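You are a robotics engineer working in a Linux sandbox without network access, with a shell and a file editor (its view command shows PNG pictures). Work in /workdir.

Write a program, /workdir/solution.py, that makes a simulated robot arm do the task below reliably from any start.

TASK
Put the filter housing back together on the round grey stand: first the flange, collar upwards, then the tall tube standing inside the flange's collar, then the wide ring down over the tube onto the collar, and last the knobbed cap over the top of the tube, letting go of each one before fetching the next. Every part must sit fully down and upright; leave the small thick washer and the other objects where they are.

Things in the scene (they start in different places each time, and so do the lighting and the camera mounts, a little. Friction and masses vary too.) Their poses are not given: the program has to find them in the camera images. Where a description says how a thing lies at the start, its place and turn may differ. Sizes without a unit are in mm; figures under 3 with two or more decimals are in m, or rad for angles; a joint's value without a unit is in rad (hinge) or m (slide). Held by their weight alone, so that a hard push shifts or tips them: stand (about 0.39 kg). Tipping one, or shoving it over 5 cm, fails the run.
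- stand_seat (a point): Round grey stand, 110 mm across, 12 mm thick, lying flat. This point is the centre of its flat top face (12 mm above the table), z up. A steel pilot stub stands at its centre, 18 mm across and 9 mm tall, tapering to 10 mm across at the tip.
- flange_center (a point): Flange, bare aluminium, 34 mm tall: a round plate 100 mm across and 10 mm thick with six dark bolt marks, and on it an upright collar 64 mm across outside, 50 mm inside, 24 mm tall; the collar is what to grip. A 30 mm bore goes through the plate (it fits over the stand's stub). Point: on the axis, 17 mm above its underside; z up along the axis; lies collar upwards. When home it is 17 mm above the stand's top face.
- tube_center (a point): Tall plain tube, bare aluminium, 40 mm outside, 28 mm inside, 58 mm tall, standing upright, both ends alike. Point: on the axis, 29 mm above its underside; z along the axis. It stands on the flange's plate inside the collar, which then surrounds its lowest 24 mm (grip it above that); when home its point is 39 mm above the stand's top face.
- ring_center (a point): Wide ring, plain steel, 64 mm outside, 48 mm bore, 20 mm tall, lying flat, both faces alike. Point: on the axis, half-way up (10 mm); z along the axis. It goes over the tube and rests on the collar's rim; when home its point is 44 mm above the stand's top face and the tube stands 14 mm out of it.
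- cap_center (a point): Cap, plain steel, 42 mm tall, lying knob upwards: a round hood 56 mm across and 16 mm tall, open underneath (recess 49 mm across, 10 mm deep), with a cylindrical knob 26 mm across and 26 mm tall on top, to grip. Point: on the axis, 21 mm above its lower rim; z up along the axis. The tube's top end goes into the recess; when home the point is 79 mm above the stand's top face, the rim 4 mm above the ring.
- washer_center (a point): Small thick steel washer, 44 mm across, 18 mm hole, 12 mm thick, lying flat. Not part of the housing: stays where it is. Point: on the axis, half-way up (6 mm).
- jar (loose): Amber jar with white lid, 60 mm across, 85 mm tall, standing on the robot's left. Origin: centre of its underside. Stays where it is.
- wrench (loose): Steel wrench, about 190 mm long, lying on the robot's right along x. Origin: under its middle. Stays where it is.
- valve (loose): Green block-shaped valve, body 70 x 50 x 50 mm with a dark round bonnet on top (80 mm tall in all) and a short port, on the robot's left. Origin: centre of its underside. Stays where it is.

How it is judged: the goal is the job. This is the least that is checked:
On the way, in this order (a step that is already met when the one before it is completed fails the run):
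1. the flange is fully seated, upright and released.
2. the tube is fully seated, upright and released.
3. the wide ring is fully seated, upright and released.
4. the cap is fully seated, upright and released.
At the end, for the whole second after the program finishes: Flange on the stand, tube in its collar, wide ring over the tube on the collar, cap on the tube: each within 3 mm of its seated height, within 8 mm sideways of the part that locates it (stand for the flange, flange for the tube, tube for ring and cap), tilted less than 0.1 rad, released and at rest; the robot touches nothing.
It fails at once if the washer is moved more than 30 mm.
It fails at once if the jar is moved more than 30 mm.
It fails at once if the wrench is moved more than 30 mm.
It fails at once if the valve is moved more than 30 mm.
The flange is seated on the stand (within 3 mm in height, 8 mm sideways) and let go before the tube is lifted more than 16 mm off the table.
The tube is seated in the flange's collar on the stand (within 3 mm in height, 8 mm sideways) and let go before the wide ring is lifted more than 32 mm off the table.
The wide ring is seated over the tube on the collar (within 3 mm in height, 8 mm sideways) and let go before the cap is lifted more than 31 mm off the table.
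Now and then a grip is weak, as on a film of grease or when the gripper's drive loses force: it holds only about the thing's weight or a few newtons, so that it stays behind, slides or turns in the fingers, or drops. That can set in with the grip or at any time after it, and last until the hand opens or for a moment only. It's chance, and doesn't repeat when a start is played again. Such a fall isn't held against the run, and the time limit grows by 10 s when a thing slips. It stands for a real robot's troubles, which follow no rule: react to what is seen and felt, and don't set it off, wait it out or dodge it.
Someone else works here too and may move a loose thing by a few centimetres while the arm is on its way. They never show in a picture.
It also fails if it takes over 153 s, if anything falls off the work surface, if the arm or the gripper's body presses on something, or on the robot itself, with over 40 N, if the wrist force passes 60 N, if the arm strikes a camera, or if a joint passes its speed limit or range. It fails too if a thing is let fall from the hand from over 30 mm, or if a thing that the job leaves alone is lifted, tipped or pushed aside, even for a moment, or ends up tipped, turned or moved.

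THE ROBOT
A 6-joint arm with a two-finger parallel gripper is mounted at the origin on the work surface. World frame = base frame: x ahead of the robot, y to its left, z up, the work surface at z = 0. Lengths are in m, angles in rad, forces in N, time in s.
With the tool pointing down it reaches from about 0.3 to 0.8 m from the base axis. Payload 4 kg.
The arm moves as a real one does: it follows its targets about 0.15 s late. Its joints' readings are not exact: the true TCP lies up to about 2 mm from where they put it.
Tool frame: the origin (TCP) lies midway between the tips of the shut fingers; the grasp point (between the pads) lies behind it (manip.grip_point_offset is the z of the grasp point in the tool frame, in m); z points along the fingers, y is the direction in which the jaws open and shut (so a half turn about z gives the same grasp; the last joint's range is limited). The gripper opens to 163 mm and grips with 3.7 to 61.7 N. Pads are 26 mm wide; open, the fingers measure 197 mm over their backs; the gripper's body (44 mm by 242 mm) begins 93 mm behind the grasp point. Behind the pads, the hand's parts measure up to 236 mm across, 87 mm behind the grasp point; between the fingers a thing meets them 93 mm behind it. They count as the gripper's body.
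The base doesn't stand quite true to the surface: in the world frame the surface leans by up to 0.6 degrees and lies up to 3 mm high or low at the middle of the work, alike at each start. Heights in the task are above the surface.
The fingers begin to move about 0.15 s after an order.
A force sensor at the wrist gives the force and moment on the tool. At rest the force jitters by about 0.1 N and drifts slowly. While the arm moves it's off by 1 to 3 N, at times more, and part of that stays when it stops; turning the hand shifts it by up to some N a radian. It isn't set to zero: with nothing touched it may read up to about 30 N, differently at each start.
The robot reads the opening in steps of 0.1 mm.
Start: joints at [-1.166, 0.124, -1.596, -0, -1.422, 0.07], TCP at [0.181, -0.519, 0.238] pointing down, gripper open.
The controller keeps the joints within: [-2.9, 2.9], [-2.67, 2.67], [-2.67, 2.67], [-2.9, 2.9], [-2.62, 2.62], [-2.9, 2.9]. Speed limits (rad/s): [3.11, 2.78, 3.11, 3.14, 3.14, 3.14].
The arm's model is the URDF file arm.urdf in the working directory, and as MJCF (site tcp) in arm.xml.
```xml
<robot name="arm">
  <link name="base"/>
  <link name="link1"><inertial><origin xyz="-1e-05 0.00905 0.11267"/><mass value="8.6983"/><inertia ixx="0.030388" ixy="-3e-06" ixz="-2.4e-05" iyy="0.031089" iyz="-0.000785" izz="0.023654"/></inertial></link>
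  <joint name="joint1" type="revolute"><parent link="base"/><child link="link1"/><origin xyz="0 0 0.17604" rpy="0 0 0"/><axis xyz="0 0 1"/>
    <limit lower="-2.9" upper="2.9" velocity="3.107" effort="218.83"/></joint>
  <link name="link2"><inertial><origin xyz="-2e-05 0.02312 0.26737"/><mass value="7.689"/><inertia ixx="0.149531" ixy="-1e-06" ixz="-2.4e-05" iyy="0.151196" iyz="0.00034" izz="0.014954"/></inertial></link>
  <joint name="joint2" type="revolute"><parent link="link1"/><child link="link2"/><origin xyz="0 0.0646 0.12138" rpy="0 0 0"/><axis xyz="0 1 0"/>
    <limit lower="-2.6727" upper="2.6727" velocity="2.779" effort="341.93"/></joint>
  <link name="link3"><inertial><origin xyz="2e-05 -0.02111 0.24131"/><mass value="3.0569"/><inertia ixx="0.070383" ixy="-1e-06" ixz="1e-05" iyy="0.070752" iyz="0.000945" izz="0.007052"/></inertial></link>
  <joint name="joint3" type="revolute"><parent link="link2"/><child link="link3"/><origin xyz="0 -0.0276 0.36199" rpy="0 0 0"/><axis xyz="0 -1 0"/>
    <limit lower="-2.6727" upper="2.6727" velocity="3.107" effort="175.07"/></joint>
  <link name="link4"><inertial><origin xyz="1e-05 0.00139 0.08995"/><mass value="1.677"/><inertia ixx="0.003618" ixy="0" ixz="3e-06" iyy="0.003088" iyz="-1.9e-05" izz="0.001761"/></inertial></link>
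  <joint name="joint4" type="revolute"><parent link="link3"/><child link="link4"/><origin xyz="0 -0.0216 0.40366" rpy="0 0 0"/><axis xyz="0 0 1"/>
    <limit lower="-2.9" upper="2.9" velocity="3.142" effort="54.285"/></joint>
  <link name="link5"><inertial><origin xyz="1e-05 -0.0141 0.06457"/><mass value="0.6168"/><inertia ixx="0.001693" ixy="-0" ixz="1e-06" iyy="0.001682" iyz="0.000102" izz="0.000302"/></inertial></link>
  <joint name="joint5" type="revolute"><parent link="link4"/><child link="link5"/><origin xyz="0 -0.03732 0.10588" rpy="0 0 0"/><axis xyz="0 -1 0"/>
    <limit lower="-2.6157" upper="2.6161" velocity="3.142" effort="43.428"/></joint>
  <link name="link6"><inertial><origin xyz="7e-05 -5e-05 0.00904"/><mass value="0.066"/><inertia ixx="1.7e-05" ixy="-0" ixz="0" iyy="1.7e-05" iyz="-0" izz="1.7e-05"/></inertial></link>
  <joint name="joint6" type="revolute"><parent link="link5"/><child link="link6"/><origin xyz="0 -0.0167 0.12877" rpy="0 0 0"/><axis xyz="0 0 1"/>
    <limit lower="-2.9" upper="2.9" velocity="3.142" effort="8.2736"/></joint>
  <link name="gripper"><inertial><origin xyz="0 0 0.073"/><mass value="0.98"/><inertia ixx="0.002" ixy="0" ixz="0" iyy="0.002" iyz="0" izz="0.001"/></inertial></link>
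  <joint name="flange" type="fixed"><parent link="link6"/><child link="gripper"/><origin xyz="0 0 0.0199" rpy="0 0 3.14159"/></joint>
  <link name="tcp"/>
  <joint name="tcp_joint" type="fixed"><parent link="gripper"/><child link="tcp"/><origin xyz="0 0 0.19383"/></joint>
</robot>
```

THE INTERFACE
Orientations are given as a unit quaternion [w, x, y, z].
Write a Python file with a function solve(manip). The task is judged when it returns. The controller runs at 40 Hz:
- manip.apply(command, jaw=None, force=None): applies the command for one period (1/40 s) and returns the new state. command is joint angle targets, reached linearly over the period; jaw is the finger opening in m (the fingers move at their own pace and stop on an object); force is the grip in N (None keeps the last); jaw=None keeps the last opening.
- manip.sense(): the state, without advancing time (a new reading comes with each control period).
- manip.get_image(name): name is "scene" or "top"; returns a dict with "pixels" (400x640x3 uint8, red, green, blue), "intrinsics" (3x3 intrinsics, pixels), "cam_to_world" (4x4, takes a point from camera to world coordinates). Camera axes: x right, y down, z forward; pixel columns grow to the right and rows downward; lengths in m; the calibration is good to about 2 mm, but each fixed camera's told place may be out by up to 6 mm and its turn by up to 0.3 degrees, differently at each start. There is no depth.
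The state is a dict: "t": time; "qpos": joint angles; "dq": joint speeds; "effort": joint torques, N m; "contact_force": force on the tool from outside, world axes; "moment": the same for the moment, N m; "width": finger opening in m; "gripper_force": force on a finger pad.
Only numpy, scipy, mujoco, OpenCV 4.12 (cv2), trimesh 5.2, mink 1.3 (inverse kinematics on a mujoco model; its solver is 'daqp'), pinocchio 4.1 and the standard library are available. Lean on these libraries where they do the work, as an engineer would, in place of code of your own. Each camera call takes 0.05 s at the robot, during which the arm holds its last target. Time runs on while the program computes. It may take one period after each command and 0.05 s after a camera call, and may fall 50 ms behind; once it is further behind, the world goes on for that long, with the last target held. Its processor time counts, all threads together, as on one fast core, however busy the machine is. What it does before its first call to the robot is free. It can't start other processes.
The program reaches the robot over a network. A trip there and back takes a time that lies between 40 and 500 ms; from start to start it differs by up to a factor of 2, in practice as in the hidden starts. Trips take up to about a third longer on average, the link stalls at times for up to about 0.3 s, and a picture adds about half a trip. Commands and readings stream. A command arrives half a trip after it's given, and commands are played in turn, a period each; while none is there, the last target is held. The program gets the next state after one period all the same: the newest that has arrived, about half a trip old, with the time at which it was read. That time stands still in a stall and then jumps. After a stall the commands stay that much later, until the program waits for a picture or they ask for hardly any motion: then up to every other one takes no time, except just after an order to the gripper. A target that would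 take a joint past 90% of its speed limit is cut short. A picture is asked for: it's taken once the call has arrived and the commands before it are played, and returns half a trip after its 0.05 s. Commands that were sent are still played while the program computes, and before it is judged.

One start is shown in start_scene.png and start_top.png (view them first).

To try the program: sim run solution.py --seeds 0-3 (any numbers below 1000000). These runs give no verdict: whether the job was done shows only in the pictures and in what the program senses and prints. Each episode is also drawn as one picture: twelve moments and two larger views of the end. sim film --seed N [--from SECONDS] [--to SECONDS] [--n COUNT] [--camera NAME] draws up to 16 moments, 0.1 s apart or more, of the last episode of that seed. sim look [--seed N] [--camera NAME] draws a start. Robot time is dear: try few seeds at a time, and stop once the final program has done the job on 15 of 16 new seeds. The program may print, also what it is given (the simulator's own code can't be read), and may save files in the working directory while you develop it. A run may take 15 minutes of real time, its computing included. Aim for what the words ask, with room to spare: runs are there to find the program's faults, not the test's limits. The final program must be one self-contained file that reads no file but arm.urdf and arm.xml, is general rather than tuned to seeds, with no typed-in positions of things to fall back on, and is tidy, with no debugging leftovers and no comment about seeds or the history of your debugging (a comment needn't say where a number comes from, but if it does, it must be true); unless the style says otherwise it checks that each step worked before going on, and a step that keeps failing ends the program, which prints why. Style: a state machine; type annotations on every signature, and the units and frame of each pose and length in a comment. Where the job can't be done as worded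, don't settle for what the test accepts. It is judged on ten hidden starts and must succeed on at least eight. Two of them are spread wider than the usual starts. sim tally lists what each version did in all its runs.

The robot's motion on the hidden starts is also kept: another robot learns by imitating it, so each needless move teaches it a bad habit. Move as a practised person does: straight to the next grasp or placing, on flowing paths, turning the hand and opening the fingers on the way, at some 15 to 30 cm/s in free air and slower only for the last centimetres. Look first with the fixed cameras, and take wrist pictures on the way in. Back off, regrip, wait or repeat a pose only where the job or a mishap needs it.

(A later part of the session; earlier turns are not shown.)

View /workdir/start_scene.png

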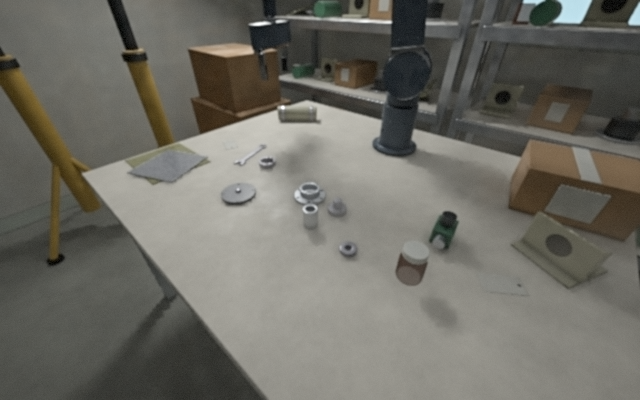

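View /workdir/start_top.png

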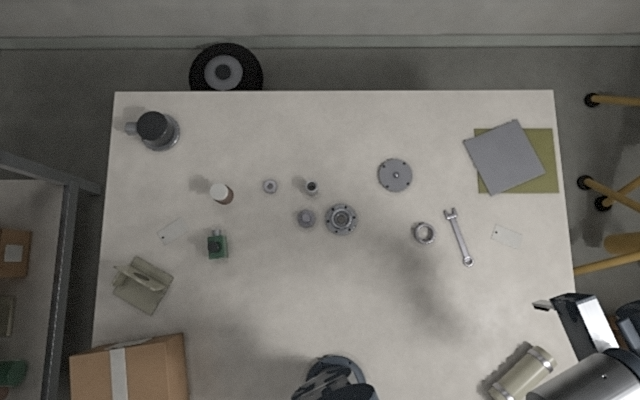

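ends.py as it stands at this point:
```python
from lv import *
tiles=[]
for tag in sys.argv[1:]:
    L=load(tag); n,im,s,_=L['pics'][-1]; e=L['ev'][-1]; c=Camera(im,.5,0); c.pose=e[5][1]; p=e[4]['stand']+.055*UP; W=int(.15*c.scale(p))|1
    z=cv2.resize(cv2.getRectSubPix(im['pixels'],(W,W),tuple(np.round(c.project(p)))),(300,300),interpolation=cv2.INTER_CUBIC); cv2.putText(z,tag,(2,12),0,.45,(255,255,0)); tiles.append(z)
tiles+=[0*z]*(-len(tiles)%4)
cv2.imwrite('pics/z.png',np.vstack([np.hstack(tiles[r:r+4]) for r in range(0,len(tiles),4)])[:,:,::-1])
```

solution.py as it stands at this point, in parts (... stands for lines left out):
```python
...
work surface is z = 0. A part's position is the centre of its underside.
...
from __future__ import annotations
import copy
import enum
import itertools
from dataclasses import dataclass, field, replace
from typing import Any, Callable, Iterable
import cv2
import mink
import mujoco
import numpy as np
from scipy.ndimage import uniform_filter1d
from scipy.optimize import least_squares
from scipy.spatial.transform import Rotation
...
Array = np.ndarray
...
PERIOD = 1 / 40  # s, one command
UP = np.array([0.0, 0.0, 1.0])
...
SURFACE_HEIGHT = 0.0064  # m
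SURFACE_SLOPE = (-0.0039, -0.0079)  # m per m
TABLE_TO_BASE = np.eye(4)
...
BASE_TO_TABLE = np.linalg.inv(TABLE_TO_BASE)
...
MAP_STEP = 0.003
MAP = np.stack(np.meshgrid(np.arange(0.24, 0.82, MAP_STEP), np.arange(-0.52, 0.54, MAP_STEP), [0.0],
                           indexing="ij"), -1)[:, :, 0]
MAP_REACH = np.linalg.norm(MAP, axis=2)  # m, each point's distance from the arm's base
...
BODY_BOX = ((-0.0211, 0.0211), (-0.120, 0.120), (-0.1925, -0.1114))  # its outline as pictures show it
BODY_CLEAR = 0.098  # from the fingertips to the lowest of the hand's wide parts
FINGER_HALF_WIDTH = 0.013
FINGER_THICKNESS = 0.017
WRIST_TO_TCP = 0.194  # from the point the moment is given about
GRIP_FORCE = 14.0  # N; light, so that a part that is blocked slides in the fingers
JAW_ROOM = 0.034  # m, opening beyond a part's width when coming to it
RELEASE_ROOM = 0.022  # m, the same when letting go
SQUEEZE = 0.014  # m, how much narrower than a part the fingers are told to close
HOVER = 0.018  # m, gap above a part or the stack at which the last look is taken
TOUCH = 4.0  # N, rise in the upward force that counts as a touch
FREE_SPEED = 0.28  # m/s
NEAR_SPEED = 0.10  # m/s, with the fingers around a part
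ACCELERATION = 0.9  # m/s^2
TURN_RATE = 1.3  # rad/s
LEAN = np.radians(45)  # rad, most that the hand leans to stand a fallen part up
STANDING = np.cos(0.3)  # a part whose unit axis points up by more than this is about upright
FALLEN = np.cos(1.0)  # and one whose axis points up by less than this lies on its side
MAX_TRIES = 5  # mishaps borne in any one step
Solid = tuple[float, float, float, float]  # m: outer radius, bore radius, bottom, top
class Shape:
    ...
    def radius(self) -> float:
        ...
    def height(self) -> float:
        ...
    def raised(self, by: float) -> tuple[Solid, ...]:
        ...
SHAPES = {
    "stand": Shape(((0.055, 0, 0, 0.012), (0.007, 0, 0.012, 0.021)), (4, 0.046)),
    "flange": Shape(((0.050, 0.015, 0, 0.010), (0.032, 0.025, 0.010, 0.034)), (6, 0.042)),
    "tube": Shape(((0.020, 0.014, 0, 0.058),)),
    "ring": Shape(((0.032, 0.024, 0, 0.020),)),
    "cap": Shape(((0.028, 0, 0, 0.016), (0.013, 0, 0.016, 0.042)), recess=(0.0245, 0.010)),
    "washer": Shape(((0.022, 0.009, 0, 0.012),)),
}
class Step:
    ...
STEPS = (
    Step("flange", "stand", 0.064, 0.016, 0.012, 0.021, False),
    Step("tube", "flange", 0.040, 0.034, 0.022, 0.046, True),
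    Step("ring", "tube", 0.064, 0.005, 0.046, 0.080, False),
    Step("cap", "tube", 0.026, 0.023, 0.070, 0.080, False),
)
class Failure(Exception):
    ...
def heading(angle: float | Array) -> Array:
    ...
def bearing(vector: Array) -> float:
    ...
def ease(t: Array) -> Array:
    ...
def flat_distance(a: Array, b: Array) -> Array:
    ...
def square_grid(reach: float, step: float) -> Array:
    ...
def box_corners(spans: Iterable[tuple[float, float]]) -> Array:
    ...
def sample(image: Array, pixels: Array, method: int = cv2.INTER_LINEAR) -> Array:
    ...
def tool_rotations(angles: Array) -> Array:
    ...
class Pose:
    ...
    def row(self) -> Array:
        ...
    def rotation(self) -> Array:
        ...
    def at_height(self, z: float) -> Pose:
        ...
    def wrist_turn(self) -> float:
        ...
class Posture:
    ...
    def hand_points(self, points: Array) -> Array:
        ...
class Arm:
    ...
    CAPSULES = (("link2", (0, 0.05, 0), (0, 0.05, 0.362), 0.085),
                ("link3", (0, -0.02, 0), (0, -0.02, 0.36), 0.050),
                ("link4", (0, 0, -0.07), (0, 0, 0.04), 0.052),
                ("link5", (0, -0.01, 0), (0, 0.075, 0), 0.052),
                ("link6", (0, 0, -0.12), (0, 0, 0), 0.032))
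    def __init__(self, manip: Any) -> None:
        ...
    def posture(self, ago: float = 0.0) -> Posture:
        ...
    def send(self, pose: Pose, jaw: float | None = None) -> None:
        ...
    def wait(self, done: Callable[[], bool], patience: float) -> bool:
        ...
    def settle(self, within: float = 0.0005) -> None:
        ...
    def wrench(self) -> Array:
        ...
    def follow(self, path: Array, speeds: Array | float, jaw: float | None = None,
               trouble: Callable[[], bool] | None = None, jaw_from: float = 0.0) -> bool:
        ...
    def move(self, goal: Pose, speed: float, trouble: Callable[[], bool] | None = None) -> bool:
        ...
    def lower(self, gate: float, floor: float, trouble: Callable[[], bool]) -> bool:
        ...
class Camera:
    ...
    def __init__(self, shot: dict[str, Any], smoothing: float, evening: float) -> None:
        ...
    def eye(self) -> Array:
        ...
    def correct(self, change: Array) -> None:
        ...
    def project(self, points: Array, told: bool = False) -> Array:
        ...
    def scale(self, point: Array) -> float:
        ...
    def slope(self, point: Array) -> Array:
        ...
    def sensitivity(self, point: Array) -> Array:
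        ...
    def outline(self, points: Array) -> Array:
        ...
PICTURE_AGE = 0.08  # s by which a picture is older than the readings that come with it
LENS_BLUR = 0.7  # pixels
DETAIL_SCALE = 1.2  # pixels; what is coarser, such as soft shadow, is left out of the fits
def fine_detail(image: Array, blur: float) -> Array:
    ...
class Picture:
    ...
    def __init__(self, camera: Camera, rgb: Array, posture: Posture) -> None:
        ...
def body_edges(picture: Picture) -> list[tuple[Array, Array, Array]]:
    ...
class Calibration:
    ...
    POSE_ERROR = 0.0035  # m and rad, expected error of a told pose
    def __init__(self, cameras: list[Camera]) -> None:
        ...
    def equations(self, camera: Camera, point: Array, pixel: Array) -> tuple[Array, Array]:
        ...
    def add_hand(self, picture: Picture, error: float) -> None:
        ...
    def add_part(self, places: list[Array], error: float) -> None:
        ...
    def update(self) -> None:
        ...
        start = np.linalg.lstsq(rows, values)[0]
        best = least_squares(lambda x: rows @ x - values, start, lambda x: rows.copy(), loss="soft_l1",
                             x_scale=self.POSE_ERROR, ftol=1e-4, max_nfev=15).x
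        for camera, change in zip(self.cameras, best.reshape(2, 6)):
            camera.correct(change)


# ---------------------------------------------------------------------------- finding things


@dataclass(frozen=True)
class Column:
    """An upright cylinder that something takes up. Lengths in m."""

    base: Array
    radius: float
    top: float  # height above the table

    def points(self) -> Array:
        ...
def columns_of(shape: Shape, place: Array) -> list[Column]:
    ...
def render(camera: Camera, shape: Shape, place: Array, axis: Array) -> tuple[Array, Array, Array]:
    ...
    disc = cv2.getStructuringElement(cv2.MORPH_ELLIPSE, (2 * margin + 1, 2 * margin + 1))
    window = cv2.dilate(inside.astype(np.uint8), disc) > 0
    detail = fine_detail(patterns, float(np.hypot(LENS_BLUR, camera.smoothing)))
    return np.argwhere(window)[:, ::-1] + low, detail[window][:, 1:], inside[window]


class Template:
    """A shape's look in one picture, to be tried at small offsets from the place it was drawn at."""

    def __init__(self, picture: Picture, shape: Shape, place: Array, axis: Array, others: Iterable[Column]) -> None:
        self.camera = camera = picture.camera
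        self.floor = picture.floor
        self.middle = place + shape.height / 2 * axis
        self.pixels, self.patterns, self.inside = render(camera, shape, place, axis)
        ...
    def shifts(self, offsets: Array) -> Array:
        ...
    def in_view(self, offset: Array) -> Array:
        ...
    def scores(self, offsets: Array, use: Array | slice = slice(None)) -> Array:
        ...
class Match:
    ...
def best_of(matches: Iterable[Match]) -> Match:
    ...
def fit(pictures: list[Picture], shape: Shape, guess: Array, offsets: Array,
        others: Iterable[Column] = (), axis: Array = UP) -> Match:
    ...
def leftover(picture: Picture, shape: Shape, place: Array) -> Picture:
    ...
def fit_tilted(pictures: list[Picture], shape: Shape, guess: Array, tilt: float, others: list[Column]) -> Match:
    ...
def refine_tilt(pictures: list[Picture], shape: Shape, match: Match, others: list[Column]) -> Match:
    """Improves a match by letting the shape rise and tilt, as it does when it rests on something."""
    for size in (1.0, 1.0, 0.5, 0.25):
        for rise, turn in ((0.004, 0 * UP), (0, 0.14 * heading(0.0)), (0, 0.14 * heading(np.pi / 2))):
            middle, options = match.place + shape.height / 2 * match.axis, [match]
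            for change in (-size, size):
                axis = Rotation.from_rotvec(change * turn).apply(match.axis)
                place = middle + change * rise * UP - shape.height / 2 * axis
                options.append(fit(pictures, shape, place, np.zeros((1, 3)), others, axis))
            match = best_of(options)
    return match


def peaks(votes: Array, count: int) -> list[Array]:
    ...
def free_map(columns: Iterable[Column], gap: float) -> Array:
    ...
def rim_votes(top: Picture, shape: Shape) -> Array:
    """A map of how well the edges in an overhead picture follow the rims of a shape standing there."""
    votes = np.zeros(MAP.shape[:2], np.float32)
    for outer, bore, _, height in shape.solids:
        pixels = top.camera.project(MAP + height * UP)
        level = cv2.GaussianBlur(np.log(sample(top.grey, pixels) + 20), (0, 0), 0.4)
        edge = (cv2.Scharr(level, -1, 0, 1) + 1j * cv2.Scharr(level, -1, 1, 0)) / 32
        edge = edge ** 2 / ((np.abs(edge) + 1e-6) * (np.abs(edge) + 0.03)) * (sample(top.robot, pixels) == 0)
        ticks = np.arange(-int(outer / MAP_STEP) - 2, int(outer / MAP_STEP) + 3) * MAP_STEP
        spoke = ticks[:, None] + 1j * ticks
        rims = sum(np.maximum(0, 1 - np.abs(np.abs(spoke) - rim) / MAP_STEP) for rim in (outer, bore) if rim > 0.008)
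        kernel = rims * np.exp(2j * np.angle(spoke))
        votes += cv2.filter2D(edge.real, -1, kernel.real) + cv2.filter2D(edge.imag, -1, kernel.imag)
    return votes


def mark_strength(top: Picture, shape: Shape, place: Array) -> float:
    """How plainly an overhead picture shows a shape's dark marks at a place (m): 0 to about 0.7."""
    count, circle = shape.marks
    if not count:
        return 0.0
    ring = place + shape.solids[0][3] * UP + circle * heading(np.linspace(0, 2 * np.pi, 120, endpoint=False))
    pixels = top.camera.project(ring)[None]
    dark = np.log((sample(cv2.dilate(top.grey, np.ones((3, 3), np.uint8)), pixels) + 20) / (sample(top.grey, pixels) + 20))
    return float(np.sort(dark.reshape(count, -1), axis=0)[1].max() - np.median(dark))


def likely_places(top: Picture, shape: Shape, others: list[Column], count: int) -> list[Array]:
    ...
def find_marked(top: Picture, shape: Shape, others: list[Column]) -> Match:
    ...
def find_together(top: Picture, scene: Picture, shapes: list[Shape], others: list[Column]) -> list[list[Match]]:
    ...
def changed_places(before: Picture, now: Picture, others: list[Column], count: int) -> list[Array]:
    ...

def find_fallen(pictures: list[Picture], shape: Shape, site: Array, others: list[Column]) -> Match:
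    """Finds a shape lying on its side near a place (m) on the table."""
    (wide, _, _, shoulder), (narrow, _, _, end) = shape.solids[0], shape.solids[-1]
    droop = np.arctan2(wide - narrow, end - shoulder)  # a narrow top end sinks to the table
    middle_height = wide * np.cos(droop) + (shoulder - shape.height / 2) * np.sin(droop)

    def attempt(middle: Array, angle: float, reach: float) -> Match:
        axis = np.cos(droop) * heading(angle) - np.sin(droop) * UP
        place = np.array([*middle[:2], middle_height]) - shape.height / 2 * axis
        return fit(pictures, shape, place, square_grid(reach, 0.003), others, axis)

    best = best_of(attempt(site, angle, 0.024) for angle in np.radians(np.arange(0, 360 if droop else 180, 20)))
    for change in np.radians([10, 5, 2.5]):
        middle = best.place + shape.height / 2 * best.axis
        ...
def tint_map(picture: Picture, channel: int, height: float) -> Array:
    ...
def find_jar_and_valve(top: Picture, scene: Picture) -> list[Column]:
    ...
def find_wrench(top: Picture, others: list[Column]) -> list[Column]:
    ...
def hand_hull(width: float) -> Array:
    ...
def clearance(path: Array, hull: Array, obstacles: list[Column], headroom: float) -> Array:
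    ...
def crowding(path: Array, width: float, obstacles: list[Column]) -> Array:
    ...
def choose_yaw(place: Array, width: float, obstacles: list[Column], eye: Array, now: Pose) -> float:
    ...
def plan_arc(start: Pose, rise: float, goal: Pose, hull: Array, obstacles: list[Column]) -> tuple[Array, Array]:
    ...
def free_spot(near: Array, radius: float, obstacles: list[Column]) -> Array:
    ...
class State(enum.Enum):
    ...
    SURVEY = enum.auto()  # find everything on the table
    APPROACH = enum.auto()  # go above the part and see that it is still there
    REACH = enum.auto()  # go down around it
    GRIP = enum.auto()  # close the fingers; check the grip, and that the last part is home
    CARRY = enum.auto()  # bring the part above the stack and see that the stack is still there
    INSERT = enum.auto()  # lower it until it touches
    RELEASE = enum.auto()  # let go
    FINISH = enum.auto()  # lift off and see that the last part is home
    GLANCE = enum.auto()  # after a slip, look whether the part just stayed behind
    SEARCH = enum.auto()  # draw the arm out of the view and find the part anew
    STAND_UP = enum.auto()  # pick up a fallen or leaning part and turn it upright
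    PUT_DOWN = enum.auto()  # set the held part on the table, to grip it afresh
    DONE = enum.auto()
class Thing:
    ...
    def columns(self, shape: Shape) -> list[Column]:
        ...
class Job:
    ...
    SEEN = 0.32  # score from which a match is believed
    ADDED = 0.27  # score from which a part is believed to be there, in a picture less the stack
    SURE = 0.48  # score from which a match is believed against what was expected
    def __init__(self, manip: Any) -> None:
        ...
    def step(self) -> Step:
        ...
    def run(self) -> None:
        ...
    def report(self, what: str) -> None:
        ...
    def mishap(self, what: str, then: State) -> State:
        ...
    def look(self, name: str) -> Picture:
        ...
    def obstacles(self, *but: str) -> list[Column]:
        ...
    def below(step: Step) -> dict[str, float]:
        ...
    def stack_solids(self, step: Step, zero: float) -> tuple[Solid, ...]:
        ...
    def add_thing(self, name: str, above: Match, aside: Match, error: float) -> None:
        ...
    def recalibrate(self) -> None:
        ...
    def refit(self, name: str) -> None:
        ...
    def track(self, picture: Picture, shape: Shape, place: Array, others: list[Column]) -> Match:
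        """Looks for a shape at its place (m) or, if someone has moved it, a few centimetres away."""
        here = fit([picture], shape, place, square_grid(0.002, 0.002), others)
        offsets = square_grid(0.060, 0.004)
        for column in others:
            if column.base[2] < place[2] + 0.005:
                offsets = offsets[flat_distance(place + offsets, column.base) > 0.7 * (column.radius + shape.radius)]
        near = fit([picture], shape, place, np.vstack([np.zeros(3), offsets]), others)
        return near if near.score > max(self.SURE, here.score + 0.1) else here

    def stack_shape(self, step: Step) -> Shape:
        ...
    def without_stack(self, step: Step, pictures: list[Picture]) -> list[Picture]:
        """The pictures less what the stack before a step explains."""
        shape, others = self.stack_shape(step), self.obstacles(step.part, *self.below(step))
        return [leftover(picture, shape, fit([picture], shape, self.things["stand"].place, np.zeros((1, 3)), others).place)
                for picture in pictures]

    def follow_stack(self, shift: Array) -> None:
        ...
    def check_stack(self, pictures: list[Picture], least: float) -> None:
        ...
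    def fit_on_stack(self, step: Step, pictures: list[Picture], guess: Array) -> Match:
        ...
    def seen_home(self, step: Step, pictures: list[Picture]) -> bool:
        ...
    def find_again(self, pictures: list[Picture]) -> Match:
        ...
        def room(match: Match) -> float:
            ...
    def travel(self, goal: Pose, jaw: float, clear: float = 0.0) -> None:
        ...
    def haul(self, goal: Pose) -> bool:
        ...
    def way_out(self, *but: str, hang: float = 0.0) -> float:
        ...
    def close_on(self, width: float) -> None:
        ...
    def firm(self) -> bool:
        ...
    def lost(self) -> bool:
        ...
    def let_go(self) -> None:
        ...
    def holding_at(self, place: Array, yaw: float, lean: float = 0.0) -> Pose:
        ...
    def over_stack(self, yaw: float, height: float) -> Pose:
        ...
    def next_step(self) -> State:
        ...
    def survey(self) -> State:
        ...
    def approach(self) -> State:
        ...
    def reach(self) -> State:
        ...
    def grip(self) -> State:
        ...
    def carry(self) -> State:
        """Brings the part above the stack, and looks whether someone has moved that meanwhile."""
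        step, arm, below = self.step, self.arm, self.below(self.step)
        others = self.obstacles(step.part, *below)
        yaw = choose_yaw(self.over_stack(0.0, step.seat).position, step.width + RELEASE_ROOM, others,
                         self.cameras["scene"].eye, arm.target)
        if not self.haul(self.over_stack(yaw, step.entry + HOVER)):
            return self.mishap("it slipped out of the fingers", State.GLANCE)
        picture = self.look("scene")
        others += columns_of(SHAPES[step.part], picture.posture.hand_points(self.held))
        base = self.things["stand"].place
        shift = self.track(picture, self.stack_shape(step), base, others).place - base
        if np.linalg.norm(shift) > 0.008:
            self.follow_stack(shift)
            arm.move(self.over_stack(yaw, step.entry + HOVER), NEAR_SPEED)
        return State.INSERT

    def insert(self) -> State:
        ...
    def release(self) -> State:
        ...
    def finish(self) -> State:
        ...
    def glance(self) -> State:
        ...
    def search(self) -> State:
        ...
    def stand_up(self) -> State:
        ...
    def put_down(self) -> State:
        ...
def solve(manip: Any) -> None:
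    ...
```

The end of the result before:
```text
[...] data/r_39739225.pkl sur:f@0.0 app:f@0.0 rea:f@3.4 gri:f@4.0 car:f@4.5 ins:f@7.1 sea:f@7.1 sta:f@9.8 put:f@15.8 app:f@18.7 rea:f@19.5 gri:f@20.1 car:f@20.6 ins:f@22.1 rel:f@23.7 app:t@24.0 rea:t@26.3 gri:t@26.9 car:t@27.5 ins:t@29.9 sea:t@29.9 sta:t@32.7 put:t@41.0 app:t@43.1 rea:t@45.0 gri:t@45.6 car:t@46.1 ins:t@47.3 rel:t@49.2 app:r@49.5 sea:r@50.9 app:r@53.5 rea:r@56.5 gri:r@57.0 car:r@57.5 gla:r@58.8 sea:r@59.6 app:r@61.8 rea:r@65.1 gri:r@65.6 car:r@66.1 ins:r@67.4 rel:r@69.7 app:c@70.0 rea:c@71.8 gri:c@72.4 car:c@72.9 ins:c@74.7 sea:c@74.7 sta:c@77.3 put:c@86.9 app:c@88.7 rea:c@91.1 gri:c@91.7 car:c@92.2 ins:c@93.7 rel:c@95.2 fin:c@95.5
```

```bash
cd /workdir && export OPENBLAS_NUM_THREADS=1; grep -h -B3 -A8 "43 mm" /tmp/bash_jobs.*/*/stdout | cut -c1-260 | head -40; python lv.py 37043160 6.2 8.2 4; python lv.py 36160379 19.8 23.4 4
```

```text
6.37 [527.9 346.5  16.2] [527.3 346.9  15.3] w 64.7 g 14.0 [-0.4 -7.7 -1.2] [-47.4   5.6  16.4]  carry
6.47 [527.9 346.5  19.3] [527.5 346.7  15.3] w 64.7 g 14.0 [-0.4 -7.7 -2. ] [-48.4   3.7  15.7]  
6.58 [527.9 346.4  30.5] [527.7 346.5  15.6] w 64.7 g 14.0 [-0.2 -8.4 -4.5] [-54.9  -0.8  16.6]  
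6.67 [527.4 346.2  50.6] [527.9 346.5  17.6] w 64.7 g 14.0 [ 1.  -7.9 -4.5] [-52.4  -9.6  16.4]  
6.78 [525.5 345.2  77.3] [525.3 344.5  25.7] w 64.7 g 14.0 [-1.6 -9.  -6.5] [-58.6   2.1  17.4]  
6.88 [521.8 343.2 104.9] [524.7 343.9  43.9] w 64.7 g 14.0 [ 0.3 -7.  -6.5] [-55.8  -2.6  16.9]  
6.97 [516.1 340.1 132.2] [524.7 343.8  70.2] w 64.7 g 14.0 [-0.2 -8.  -5.7] [-54.7  -3.5  17.7]  
7.08 [507.9 335.7 158.6] [522.7 342.1  98.6] w 62.9 g 13.6 [-1.  -8.9 -3.4] [-56.7  -0.5   1.1]  
7.17 [497.7 330.1 181.1] [518.8 339.  124.2] w 52.7 g 0.0 [-1.4 -7.4 -0.6] [-52.1  -1.7  16.4]  
7.27 [491.7 326.9 191.2] [512.5 334.7 151.6] w 50.3 g 0.0 [ 0.4 -9.3 -0.9] [-59.4  -1.4  17.6]  
7.33 [491.2 326.6 191.9] [508.4 332.6 167.5] w 50.0 g 0.0 [-0.4 -8.3  0.3] [-55.7  -0.2  17.4] 0.086 recover
7.37 [491.2 326.6 191.9] [505.3 331.1 177.5] w 50.0 g 0.0 [ 0.1 -8.2  0.2] [-56.9   0.1  17.2]  
7.47 [491.2 326.6 191.9] [498.1 327.6 193.8] w 50.0 g 0.0 [-0.2 -8.7  0.1] [-57.9   3.7  16.3]  
7.58 [491.2 326.6 191.9] [494.4 326.4 195.4] w 53.2 g 0.0 [-0.5 -8.6 -1.5] [-57.3  -0.2  17.3]  
7.67 [491.2 326.6 191.9] [492.5 326.2 193. ] w 69.7 g 0.0 [-0.6 -8.4 -1.5] [-56.8   0.5  18.1]  
8.04 [491.2 326.6 191.8] [491.3 326.6 191.3] w 86.0 g 0.0 [-0.4 -8.2 -1.2] [-55.9   0.7  17.8] 0.098 approach
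8.11 [491.5 326.8 190.3] [491.2 326.6 191.2] w 86.0 g 0.0 [-0.3 -8.2 -1.3] [-53.5  -0.2  17.2]  
19.82 [ 587.7 -277.9   85.1] [ 588.6 -276.2   84.9] w 40.2 g 14.0 [-1.4 -0.4 -2.8] [ 1.6  2.6 -1.6]  
19.92 [ 587.7 -277.9   85.1] [ 588.2 -276.9   85. ] w 40.2 g 14.0 [-1.3 -0.3 -2.9] [ 2.   3.4 -1.5]  
19.97 [ 587.7 -277.9   84.8] [ 588.1 -277.2   85. ] w 40.2 g 14.0 [-1.3 -0.1 -3.1] [ 2.5  3.4 -2.2]  insert
20.02 [ 587.7 -277.9   83.4] [ 588.  -277.4   85. ] w 40.2 g 14.0 [-1.  -0.3 -3.5] [ 1.7  2.6 -0.8]  
20.12 [ 587.7 -277.9   80.6] [ 587.8 -277.6   85. ] w 40.2 g 14.0 [-1.1 -0.2 -3.3] [ 2.   2.7 -1.5]  
20.23 [ 587.7 -277.9   79. ] [ 587.8 -277.8   85. ] w 40.2 g 14.0 [-1.1 -0.1 -3.2] [ 3.4  5.5 -1. ]  
20.32 [ 587.7 -277.9   77.4] [ 589.1 -278.4   84.6] w 40.2 g 14.0 [-0.8 -1.  -2.8] [-0.3  0.6 -0.3]  
20.43 [ 587.7 -277.9   77.4] [ 589.2 -278.4   82.1] w 40.2 g 14.0 [-0.4 -0.8 -3. ] [ 1.4  1.1 -0.7]  
20.52 [ 587.7 -277.9   76.4] [ 588.2 -278.1   79.1] w 40.2 g 14.0 [-1.5 -1.  -0.8] [-4.9  8.1 -1.4]  
20.75 [ 587.7 -277.9   78.9] [ 588.1 -278.3   78.5] w 40.2 g 14.0 [-2.6 -1.5  6.2] [-11.4  28.4   0.4]  put_down
20.78 [ 587.7 -277.9   79.2] [ 588.1 -278.3   78.5] w 40.2 g 14.0 [-2.6 -1.5  6.2] [-10.6  28.5   1.1]  
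20.88 [ 587.7 -277.9   84. ] [ 588.1 -278.3   78.5] w 40.2 g 14.0 [-2.7 -1.5  6.3] [-11.8  28.8   0.1]  
20.98 [ 588.6 -276.7   95.6] [ 588.  -278.2   78.5] w 40.2 g 14.0 [-0.5 -2.4  3.9] [-36.1 -21.   -3.2]  
21.07 [ 596.1 -266.1  104.1] [ 585.5 -277.2   80.4] w 40.2 g 14.0 [-1.3 -0.2 -3.9] [ 2.2  6.5 -1. ]  
21.18 [ 609.6 -246.9  103.9] [ 586.1 -275.8   91.1] w 40.2 g 14.0 [-2.6 -1.2 -3.8] [-10.6  13.   -1.5]  
21.28 [ 625.  -225.1   96.5] [ 596.8 -266.7  102.9] w 40.2 g 14.0 [-1.6 -1.2 -2.5] [-9.   9.6 -1.3]  
21.38 [ 639.3 -204.9   84.2] [ 611.3 -249.9  107.2] w 40.2 g 14.0 [-0.2 -1.4 -0.5] [-4.6 -0.4 -1.1]  
21.48 [ 649.5 -190.5   69.4] [ 626.5 -226.   100.4] w 40.2 g 14.0 [-2.2  0.3 -1.4] [ 3.8  5.9 -1.8]  
21.58 [ 653.5 -184.7   57.1] [ 639.8 -206.    87. ] w 40.2 g 14.0 [-2.3  0.2 -1.8] [ 8.6 -1.  -0.9]  
21.68 [ 654.  -184.    51.7] [ 649.  -191.8   70.9] w 40.2 g 14.0 [-0.4  0.8 -3.1] [10.4 -4.5 -0.9]  
21.78 [ 654.  -184.    51.1] [ 652.1 -185.4   57.2] w 40.2 g 14.0 [-1.   0.4 -4.1] [ 7.7  0.2 -0.6]  
21.88 [ 654.  -184.    50.8] [ 653.2 -184.6   52.3] w 40.2 g 14.0 [-1.3 -0.3 -3.9] [ 3.6  2.4 -1.9]  
21.98 [ 654.  -184.    46.9] [ 654.2 -184.8   52.1] w 40.2 g 14.0 [-1.1 -0.4 -3. ] [ 1.9  3.6 -0.7]  
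22.07 [ 654.  -184.    41.1] [ 655.1 -185.    52.1] w 40.2 g 14.0 [-1.  -0.3 -2.8] [ 2.1  4.1 -1. ]  
22.18 [ 654.  -184.    39.3] [ 656.4 -185.3   50. ] w 40.2 g 14.0 [-0.6  0.2 -2.6] [ 1.4  1.1 -1. ]  
22.28 [ 654.  -184.    38.1] [ 655.1 -184.8   44. ] w 40.2 g 14.0 [-0.5 -0.2 -3.9] [ 2.7  2.7 -1.2]  
22.38 [ 654.  -184.    36.8] [ 653.8 -184.2   39.3] w 40.2 g 14.0 [-0.  -0.4 -3.6] [ 2.5  3.3 -1. ]  
22.48 [ 654.  -184.    35.2] [ 653.8 -184.    37.8] w 40.2 g 14.0 [-1.1 -0.  -3.1] [ 2.1  3.3 -1.1]  
22.58 [ 654. -184.   34.] [ 654.4 -184.1   37.3] w 40.2 g 14.0 [-0.8 -0.5 -3. ] [ 1.6  1.8 -1.8]  
22.68 [ 654.  -184.    33.3] [ 654.5 -184.    36.1] w 40.2 g 14.0 [-0.7 -0.4 -3.2] [ 1.6  1.5 -1.1]  
22.77 [ 654.  -184.    32.8] [ 654.1 -183.9   34.4] w 40.2 g 14.0 [-1.2 -0.  -2.7] [ 2.3  2.9 -1. ]  
22.88 [ 654.  -184.    32.3] [ 654.  -183.9   33.4] w 40.2 g 14.0 [-1.3 -0.3  1.9] [ 6.9 18.7 -1. ]  
22.93 [ 654.  -184.    33.4] [ 654.  -183.9   33.4] w 40.2 g 14.0 [-1.5 -0.1  4.2] [ 9.9 21.9 -1. ] 0.062 
22.98 [ 654.  -184.    33.4] [ 654.1 -183.9   33.4] w 40.2 g 14.0 [-1.9 -0.1  4.5] [ 8.7 32.  -1.1]  
23.08 [ 654.  -184.    33.4] [ 654.2 -183.9   33.4] w 40.2 g 14.0 [-2.  -0.   4.5] [ 7.5 31.1 -1.6]  
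23.18 [ 654.  -184.    33.4] [ 654.1 -183.9   33.3] w 45.6 g 0.0 [-0.7 -0.2 -1.6] [ 0.6  1.9 -1.4]  
23.20 [ 654.  -184.    33.5] [ 654.2 -183.9   33.3] w 48.1 g 0.0 [-0.4 -0.5 -1.2] [ 0.8 -0.5 -0.5]  approach
23.27 [ 654.  -184.    35.3] [ 654.1 -183.9   33.3] w 58.6 g 0.0 [-0.7 -0.4 -1.4] [ 0.9  2.6 -0.9]  
23.38 [ 654. -184.   44.] [ 654.1 -183.9   33.3] w 61.7 g 0.0 [-0.9 -0.6 -1.4] [ 0.1  2.1 -0.7]
```

```bash
cd /workdir && python - <<'E'
s=open('solution.py').read()
def rep(a,b):
    global s
    assert s.count(a)==1,a
    s=s.replace(a,b)
rep('''    dark = np.log((sample(cv2.dilate(top.grey, np.ones((3, 3), np.uint8)), pixels) + 20) / (sample(top.grey, pixels) + 20))
''','''    lightest = cv2.dilate(top.grey, np.ones((3, 3), np.uint8))
    dark = np.log((sample(lightest, pixels) + 20) / (sample(top.grey, pixels) + 20))
''')
rep('''        rims = sum(np.maximum(0, 1 - np.abs(np.abs(spoke) - rim) / MAP_STEP) for rim in (outer, bore) if rim > 0.008)
''','''        rims = sum(np.maximum(0, 1 - np.abs(np.abs(spoke) - rim) / MAP_STEP)
                   for rim in (outer, bore) if rim > 0.008)
''')
rep('''        return [leftover(picture, shape, fit([picture], shape, self.things["stand"].place, np.zeros((1, 3)), others).place)
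                for picture in pictures]
''','''        base = self.things["stand"].place
        return [leftover(picture, shape, fit([picture], shape, base, IN_PLACE, others).place)
                for picture in pictures]
''')
rep('''                offsets = offsets[flat_distance(place + offsets, column.base) > 0.7 * (column.radius + shape.radius)]
''','''                apart = flat_distance(place + offsets, column.base)
                offsets = offsets[apart > 0.7 * (column.radius + shape.radius)]
''')
s=s.replace("np.zeros((1, 3))","IN_PLACE")
rep('''# ---------------------------------------------------------------------------- finding things

''','''# ---------------------------------------------------------------------------- finding things

IN_PLACE = np.zeros((1, 3))  # m, the offsets for a fit that only refines its guess

''')
open('solution.py','w').write(s)
import ast
t=ast.parse(s)
for n in ast.walk(t):
    if isinstance(n,ast.FunctionDef):
        if n.returns is None or any(a.annotation is None and a.arg!='self' for a in n.args.args+([n.args.vararg] if n.args.vararg else [])): print('unannotated',n.name)
        if not ast.get_docstring(n) and n.name!='__init__': print('no doc',n.name)
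import re
for name in set(re.findall(r'^\s*(?:def|class) (\w+)',s,re.M)+re.findall(r'^\s*([A-Z_]+) =',s,re.M)+re.findall(r'self\.(\w+)',s)):
    if len(re.findall(r'\b'+name+r'\b',s))<2: print('unused',name)
print(max(map(len,s.splitlines())))
E
grep -n -i "seed\|debug\|open(\|pickle" solution.py; grep -n -A6 "finding things" solution.py; export OPENBLAS_NUM_THREADS=1; python off2.py | cut -c1-100 | tail -12 | head -3; sim run solution.py --seeds 200-203
```

```text
no doc attempt
116
513:# ---------------------------------------------------------------------------- finding things
514-
515-IN_PLACE = np.zeros((1, 3))  # m, the offsets for a fit that only refines its guess
516-
517-
518-@dataclass(frozen=True)
519-class Column:
54 0.78 margin 0.38 top [79, 47, 54, 52] rank [0, 0, 0, 0] joint [63, 64, 60, 51, 60, 62] vs old [0.
56 0.80 margin 0.51 top [84, 55, 68, 68] rank [0, 0, 0, 0] joint [68, 73, 73, 60, 66, 74] vs old [0.
[[ 0.323  0.381  0.381  0.366  0.339  0.382  0.534  0.402  0.459]
seed 200: ran (34.04 s, 1.51 s of it while the program computed)
  peaks (forces smoothed over 0.04 s; joint_speed as a share of its limit): {'wrist_N': 10.33, 'joint_speed': 0.43}
  printed:
    The housing is together.
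seed 201: ran (31.26 s, 1.03 s of it while the program computed)
  peaks (forces smoothed over 0.04 s; joint_speed as a share of its limit): {'wrist_N': 8.87, 'joint_speed': 0.3}
  printed:
    The housing is together.
seed 202: ran (37.54 s, 1.08 s of it while the program computed)
  peaks (forces smoothed over 0.04 s; joint_speed as a share of its limit): {'wrist_N': 16.48, 'joint_speed': 0.25}
  printed:
    The housing is together.
seed 203: ran (34.16 s, 1.23 s of it while the program computed)
  peaks (forces smoothed over 0.04 s; joint_speed as a share of its limit): {'wrist_N': 10.55, 'joint_speed': 0.27}; upsets: ['flange was moved 23 mm at 3.6 s']
  printed:
    4.6 s, flange: it has been moved
    The housing is together.
seed 200 drawn, picture: /workdir/pics/film_76_200.png
seed 201 drawn, picture: /workdir/pics/film_76_201.png
seed 202 drawn, picture: /workdir/pics/film_76_202.png
seed 203 drawn, picture: /workdir/pics/film_76_203.png
4 run
```

View /workdir/pics/film_76_203.png

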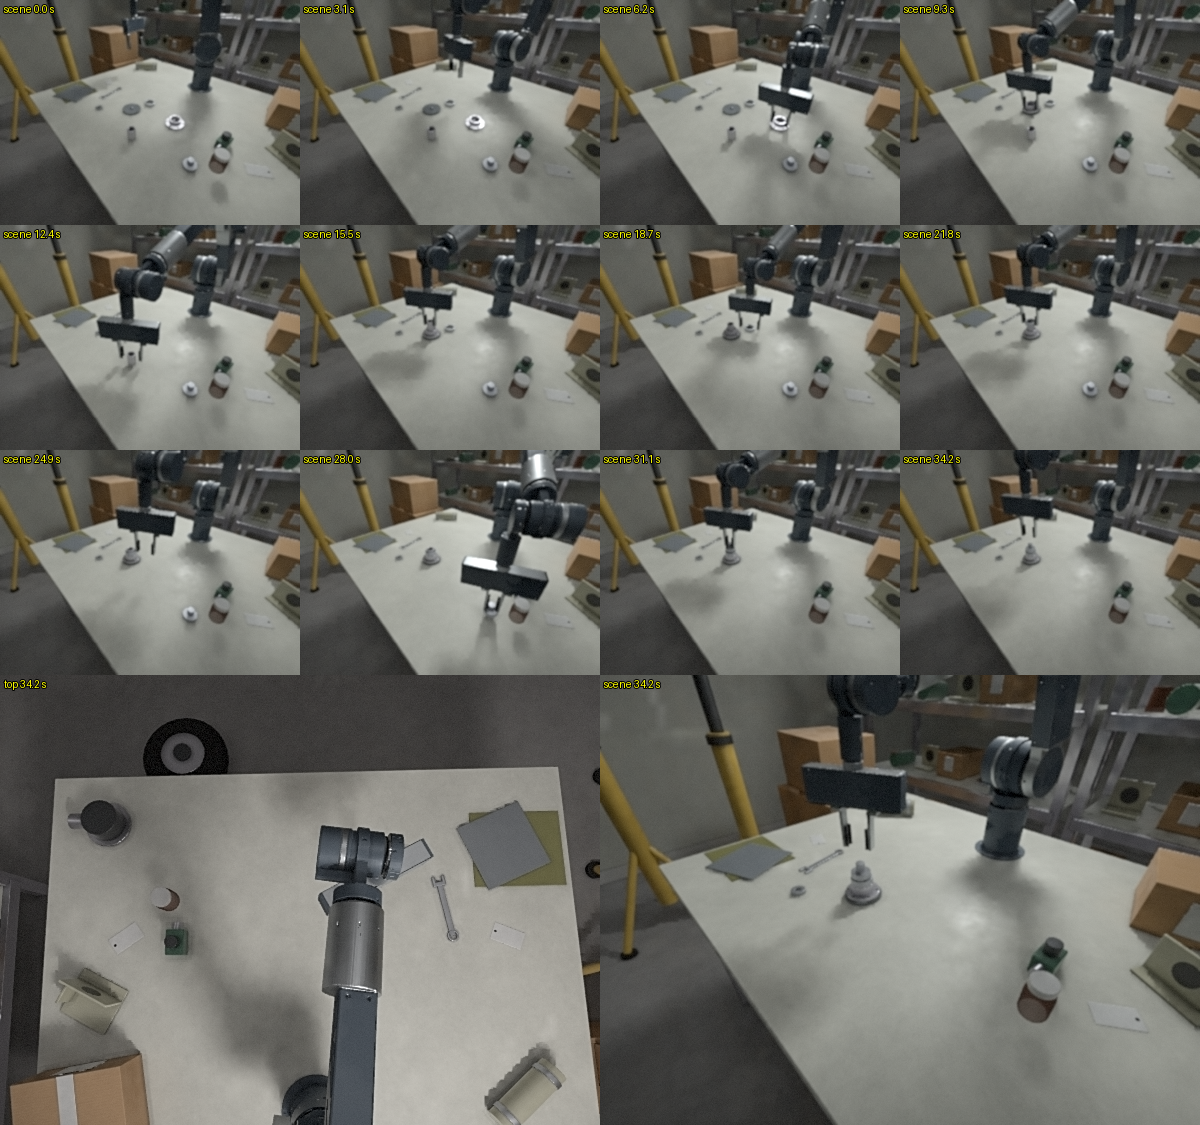

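```bash
cd /workdir && python - <<'E'
s=open('solution.py').read()
def rep(a,b):
    global s
    assert s.count(a)==1,a
    s=s.replace(a,b)
rep('''    def attempt(middle: Array, angle: float, reach: float) -> Match:
''','''    def attempt(middle: Array, angle: float, reach: float) -> Match:
        """Fits it within `reach` (m) of a middle (m), with its top towards a heading (rad)."""
''')
rep("small offsets from the place it was drawn at.","small offsets from the place (m) it was drawn at.")
open('solution.py','w').write(s)
E
sim run solution.py --seeds 204-207 | sed 's/(forces smoothed.*limit)//'
```

```text
seed 204: ran (32.2 s, 1.53 s of it while the program computed)
  peaks : {'wrist_N': 10.35, 'joint_speed': 0.28}
  printed:
    5.1 s, flange: it slipped out of the fingers
    The housing is together.
seed 205: ran (33.07 s, 1.09 s of it while the program computed)
  peaks : {'wrist_N': 10.51, 'joint_speed': 0.29}; upsets: ['flange was moved 21 mm at 3.4 s']
  printed:
    4.3 s, flange: it has been moved
    The housing is together.
seed 206: ran (30.05 s, 1.39 s of it while the program computed)
  peaks : {'wrist_N': 10.48, 'joint_speed': 0.28}; upsets: ['flange was moved 22 mm at 3.1 s']
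  printed:
    3.8 s, flange: it has been moved
    The housing is together.
seed 207: ran (36.45 s, 1.02 s of it while the program computed)
  peaks : {'wrist_N': 17.09, 'joint_speed': 0.28}; upsets: ['flange was moved 16 mm at 2.8 s']
  printed:
    3.9 s, flange: it has been moved
    19.5 s, ring: it slipped out of the fingers
    The housing is together.
seed 204 drawn, picture: /workdir/pics/film_80_204.png
seed 205 drawn, picture: /workdir/pics/film_80_205.png
seed 206 drawn, picture: /workdir/pics/film_80_206.png
seed 207 drawn, picture: /workdir/pics/film_80_207.png
4 run
```

```bash
cd /workdir && sim run solution.py --seeds 208-211 | sed 's/(forces smoothed.*limit)//'
```

```text
seed 208: ran (33.4 s, 1.24 s of it while the program computed)
  peaks : {'wrist_N': 12.42, 'joint_speed': 0.32}
  printed:
    10.5 s, tube: it slipped out of the fingers
    The housing is together.
seed 209: ran (32.65 s, 1.48 s of it while the program computed)
  peaks : {'wrist_N': 10.72, 'joint_speed': 0.49}
  printed:
    The housing is together.
seed 210: ran (37.47 s, 1.39 s of it while the program computed)
  peaks : {'wrist_N': 8.37, 'joint_speed': 0.33}; upsets: ['flange was moved 23 mm at 4.0 s']
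  printed:
    4.8 s, flange: it has been moved
    29.0 s, cap: it slipped out of the fingers
    The housing is together.
seed 211: ran (38.3 s, 1.58 s of it while the program computed)
  peaks : {'wrist_N': 10.28, 'joint_speed': 0.25}; upsets: ['flange was moved 22 mm at 4.2 s']
  printed:
    5.0 s, flange: it has been moved
    7.3 s, flange: it slipped out of the fingers
    The housing is together.
seed 208 drawn, picture: /workdir/pics/film_84_208.png
seed 209 drawn, picture: /workdir/pics/film_84_209.png
seed 210 drawn, picture: /workdir/pics/film_84_210.png
seed 211 drawn, picture: /workdir/pics/film_84_211.png
4 run
```

```bash
cd /workdir && sim run solution.py --seeds 212-215 | sed 's/(forces smoothed.*limit)//'; sim tally | tail -3; python - <<'E'
import cv2,glob,numpy as np
T=[]
for s in range(200,216):
    im=cv2.imread(sorted(glob.glob('pics/film_*_%d.png'%s))[-1]); z=im[770:1070,660:1110].copy(); cv2.putText(z,str(s),(4,18),0,.6,(0,255,255),2); T.append(z)
cv2.imwrite('pics/z.png',np.vstack([np.hstack(T[r:r+4]) for r in range(0,16,4)]))
E
```

View /workdir/pics/z.png

```text
seed 212: ran (31.44 s, 1.23 s of it while the program computed)
  peaks : {'wrist_N': 10.57, 'joint_speed': 0.26}
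  printed:
    The housing is together.
seed 213: ran (37.87 s, 1.55 s of it while the program computed)
  peaks : {'wrist_N': 20.62, 'joint_speed': 0.31}
  printed:
    29.2 s, cap: it slipped out of the fingers
    The housing is together.
seed 214: ran (36.98 s, 1.57 s of it while the program computed)
  peaks : {'wrist_N': 9.44, 'joint_speed': 0.29}; upsets: ['flange was moved 24 mm at 3.7 s']
  printed:
    4.7 s, flange: it has been moved
    The housing is together.
seed 215: ran (33.16 s, 1.42 s of it while the program computed)
  peaks : {'wrist_N': 8.34, 'joint_speed': 0.22}; upsets: ['flange was moved 25 mm at 3.7 s']
  printed:
    4.8 s, flange: it has been moved
    The housing is together.
seed 212 drawn, picture: /workdir/pics/film_88_212.png
seed 213 drawn, picture: /workdir/pics/film_88_213.png
seed 214 drawn, picture: /workdir/pics/film_88_214.png
seed 215 drawn, picture: /workdir/pics/film_88_215.png
4 run
version 11, dev.py: 8 runs, on seeds 100-107; peak wrist force 27 N, highest fall 0 mm, largest shift of a thing to be left alone 0 mm
version 12, solution.py: 4 runs, on seeds 200-203; peak wrist force 16 N, highest fall 0 mm, largest shift of a thing to be left alone 0 mm
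version 13, solution.py as it stands: 12 runs, on seeds 204-215; peak wrist force 21 N, highest fall 0 mm, largest shift of a thing to be left alone 0 mm
```

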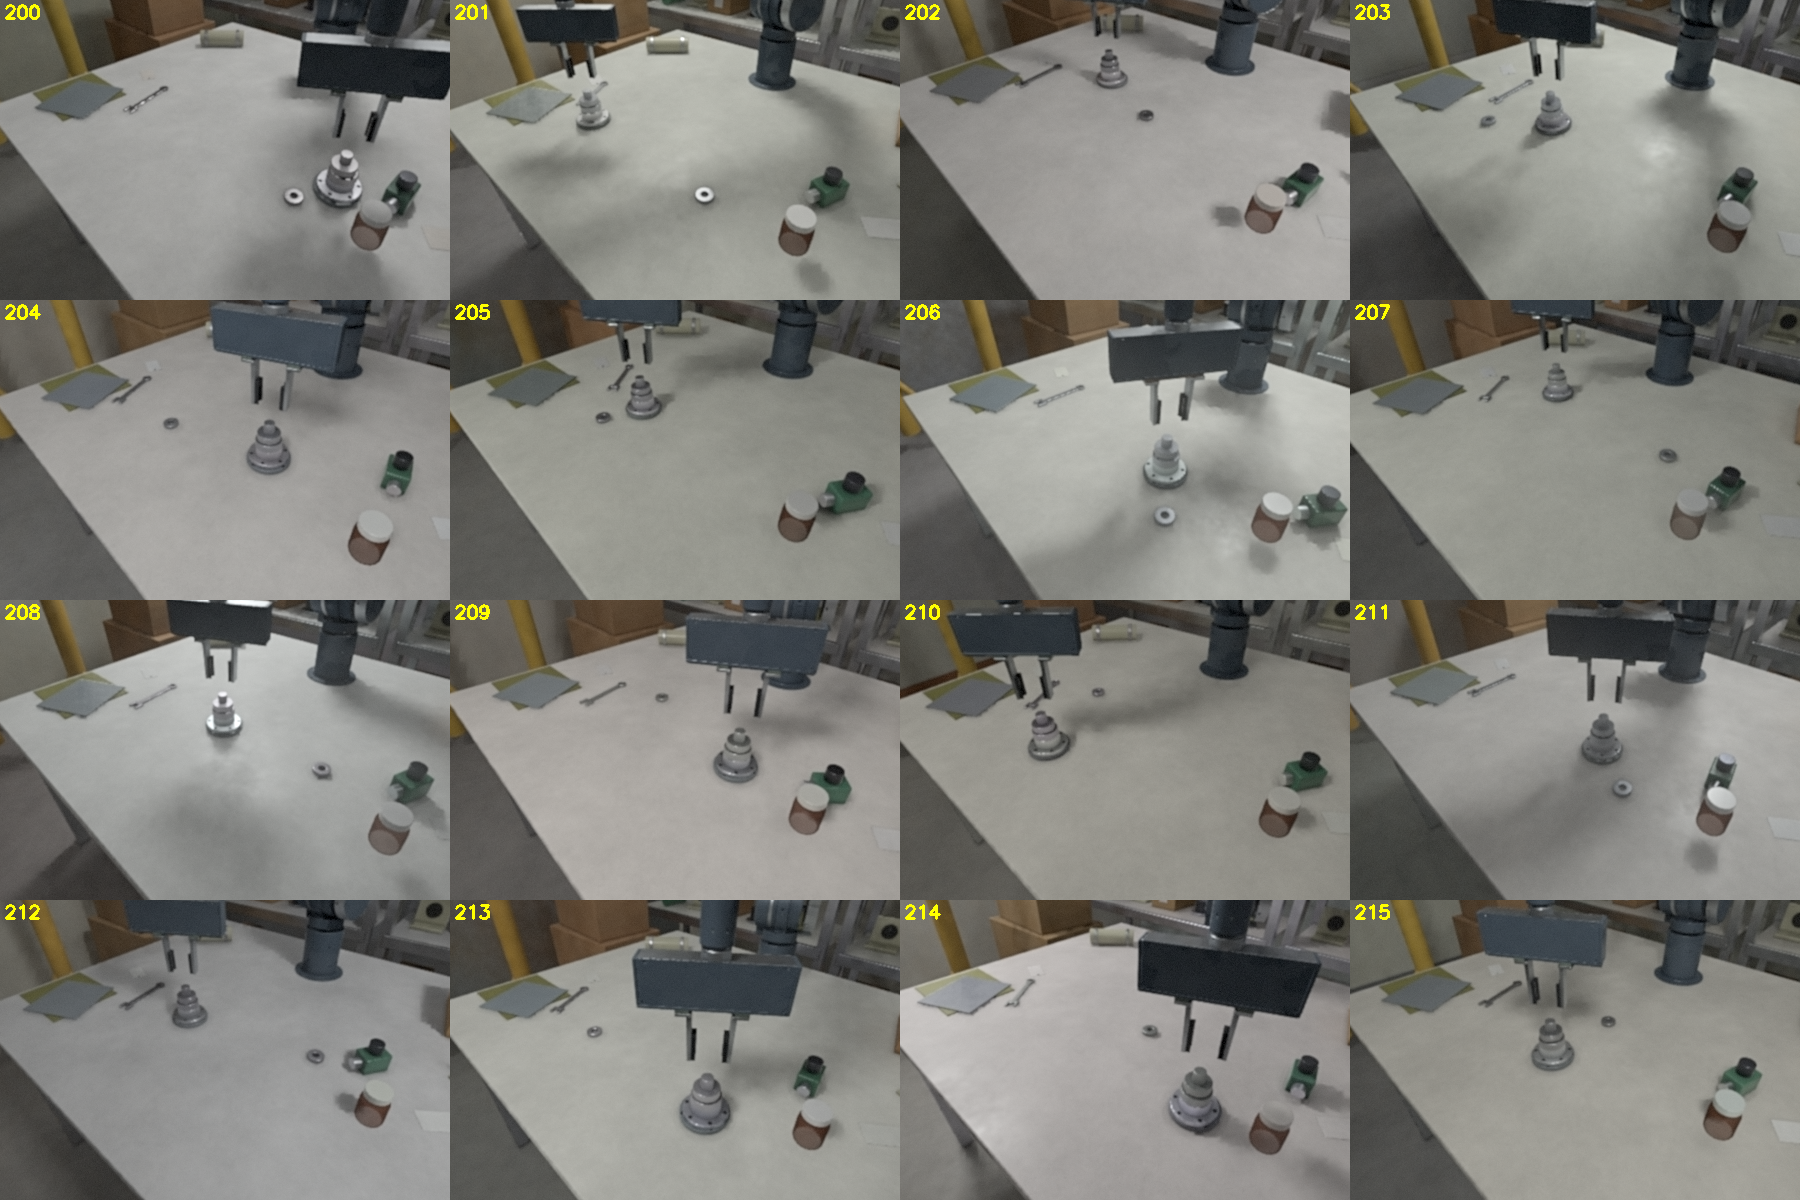

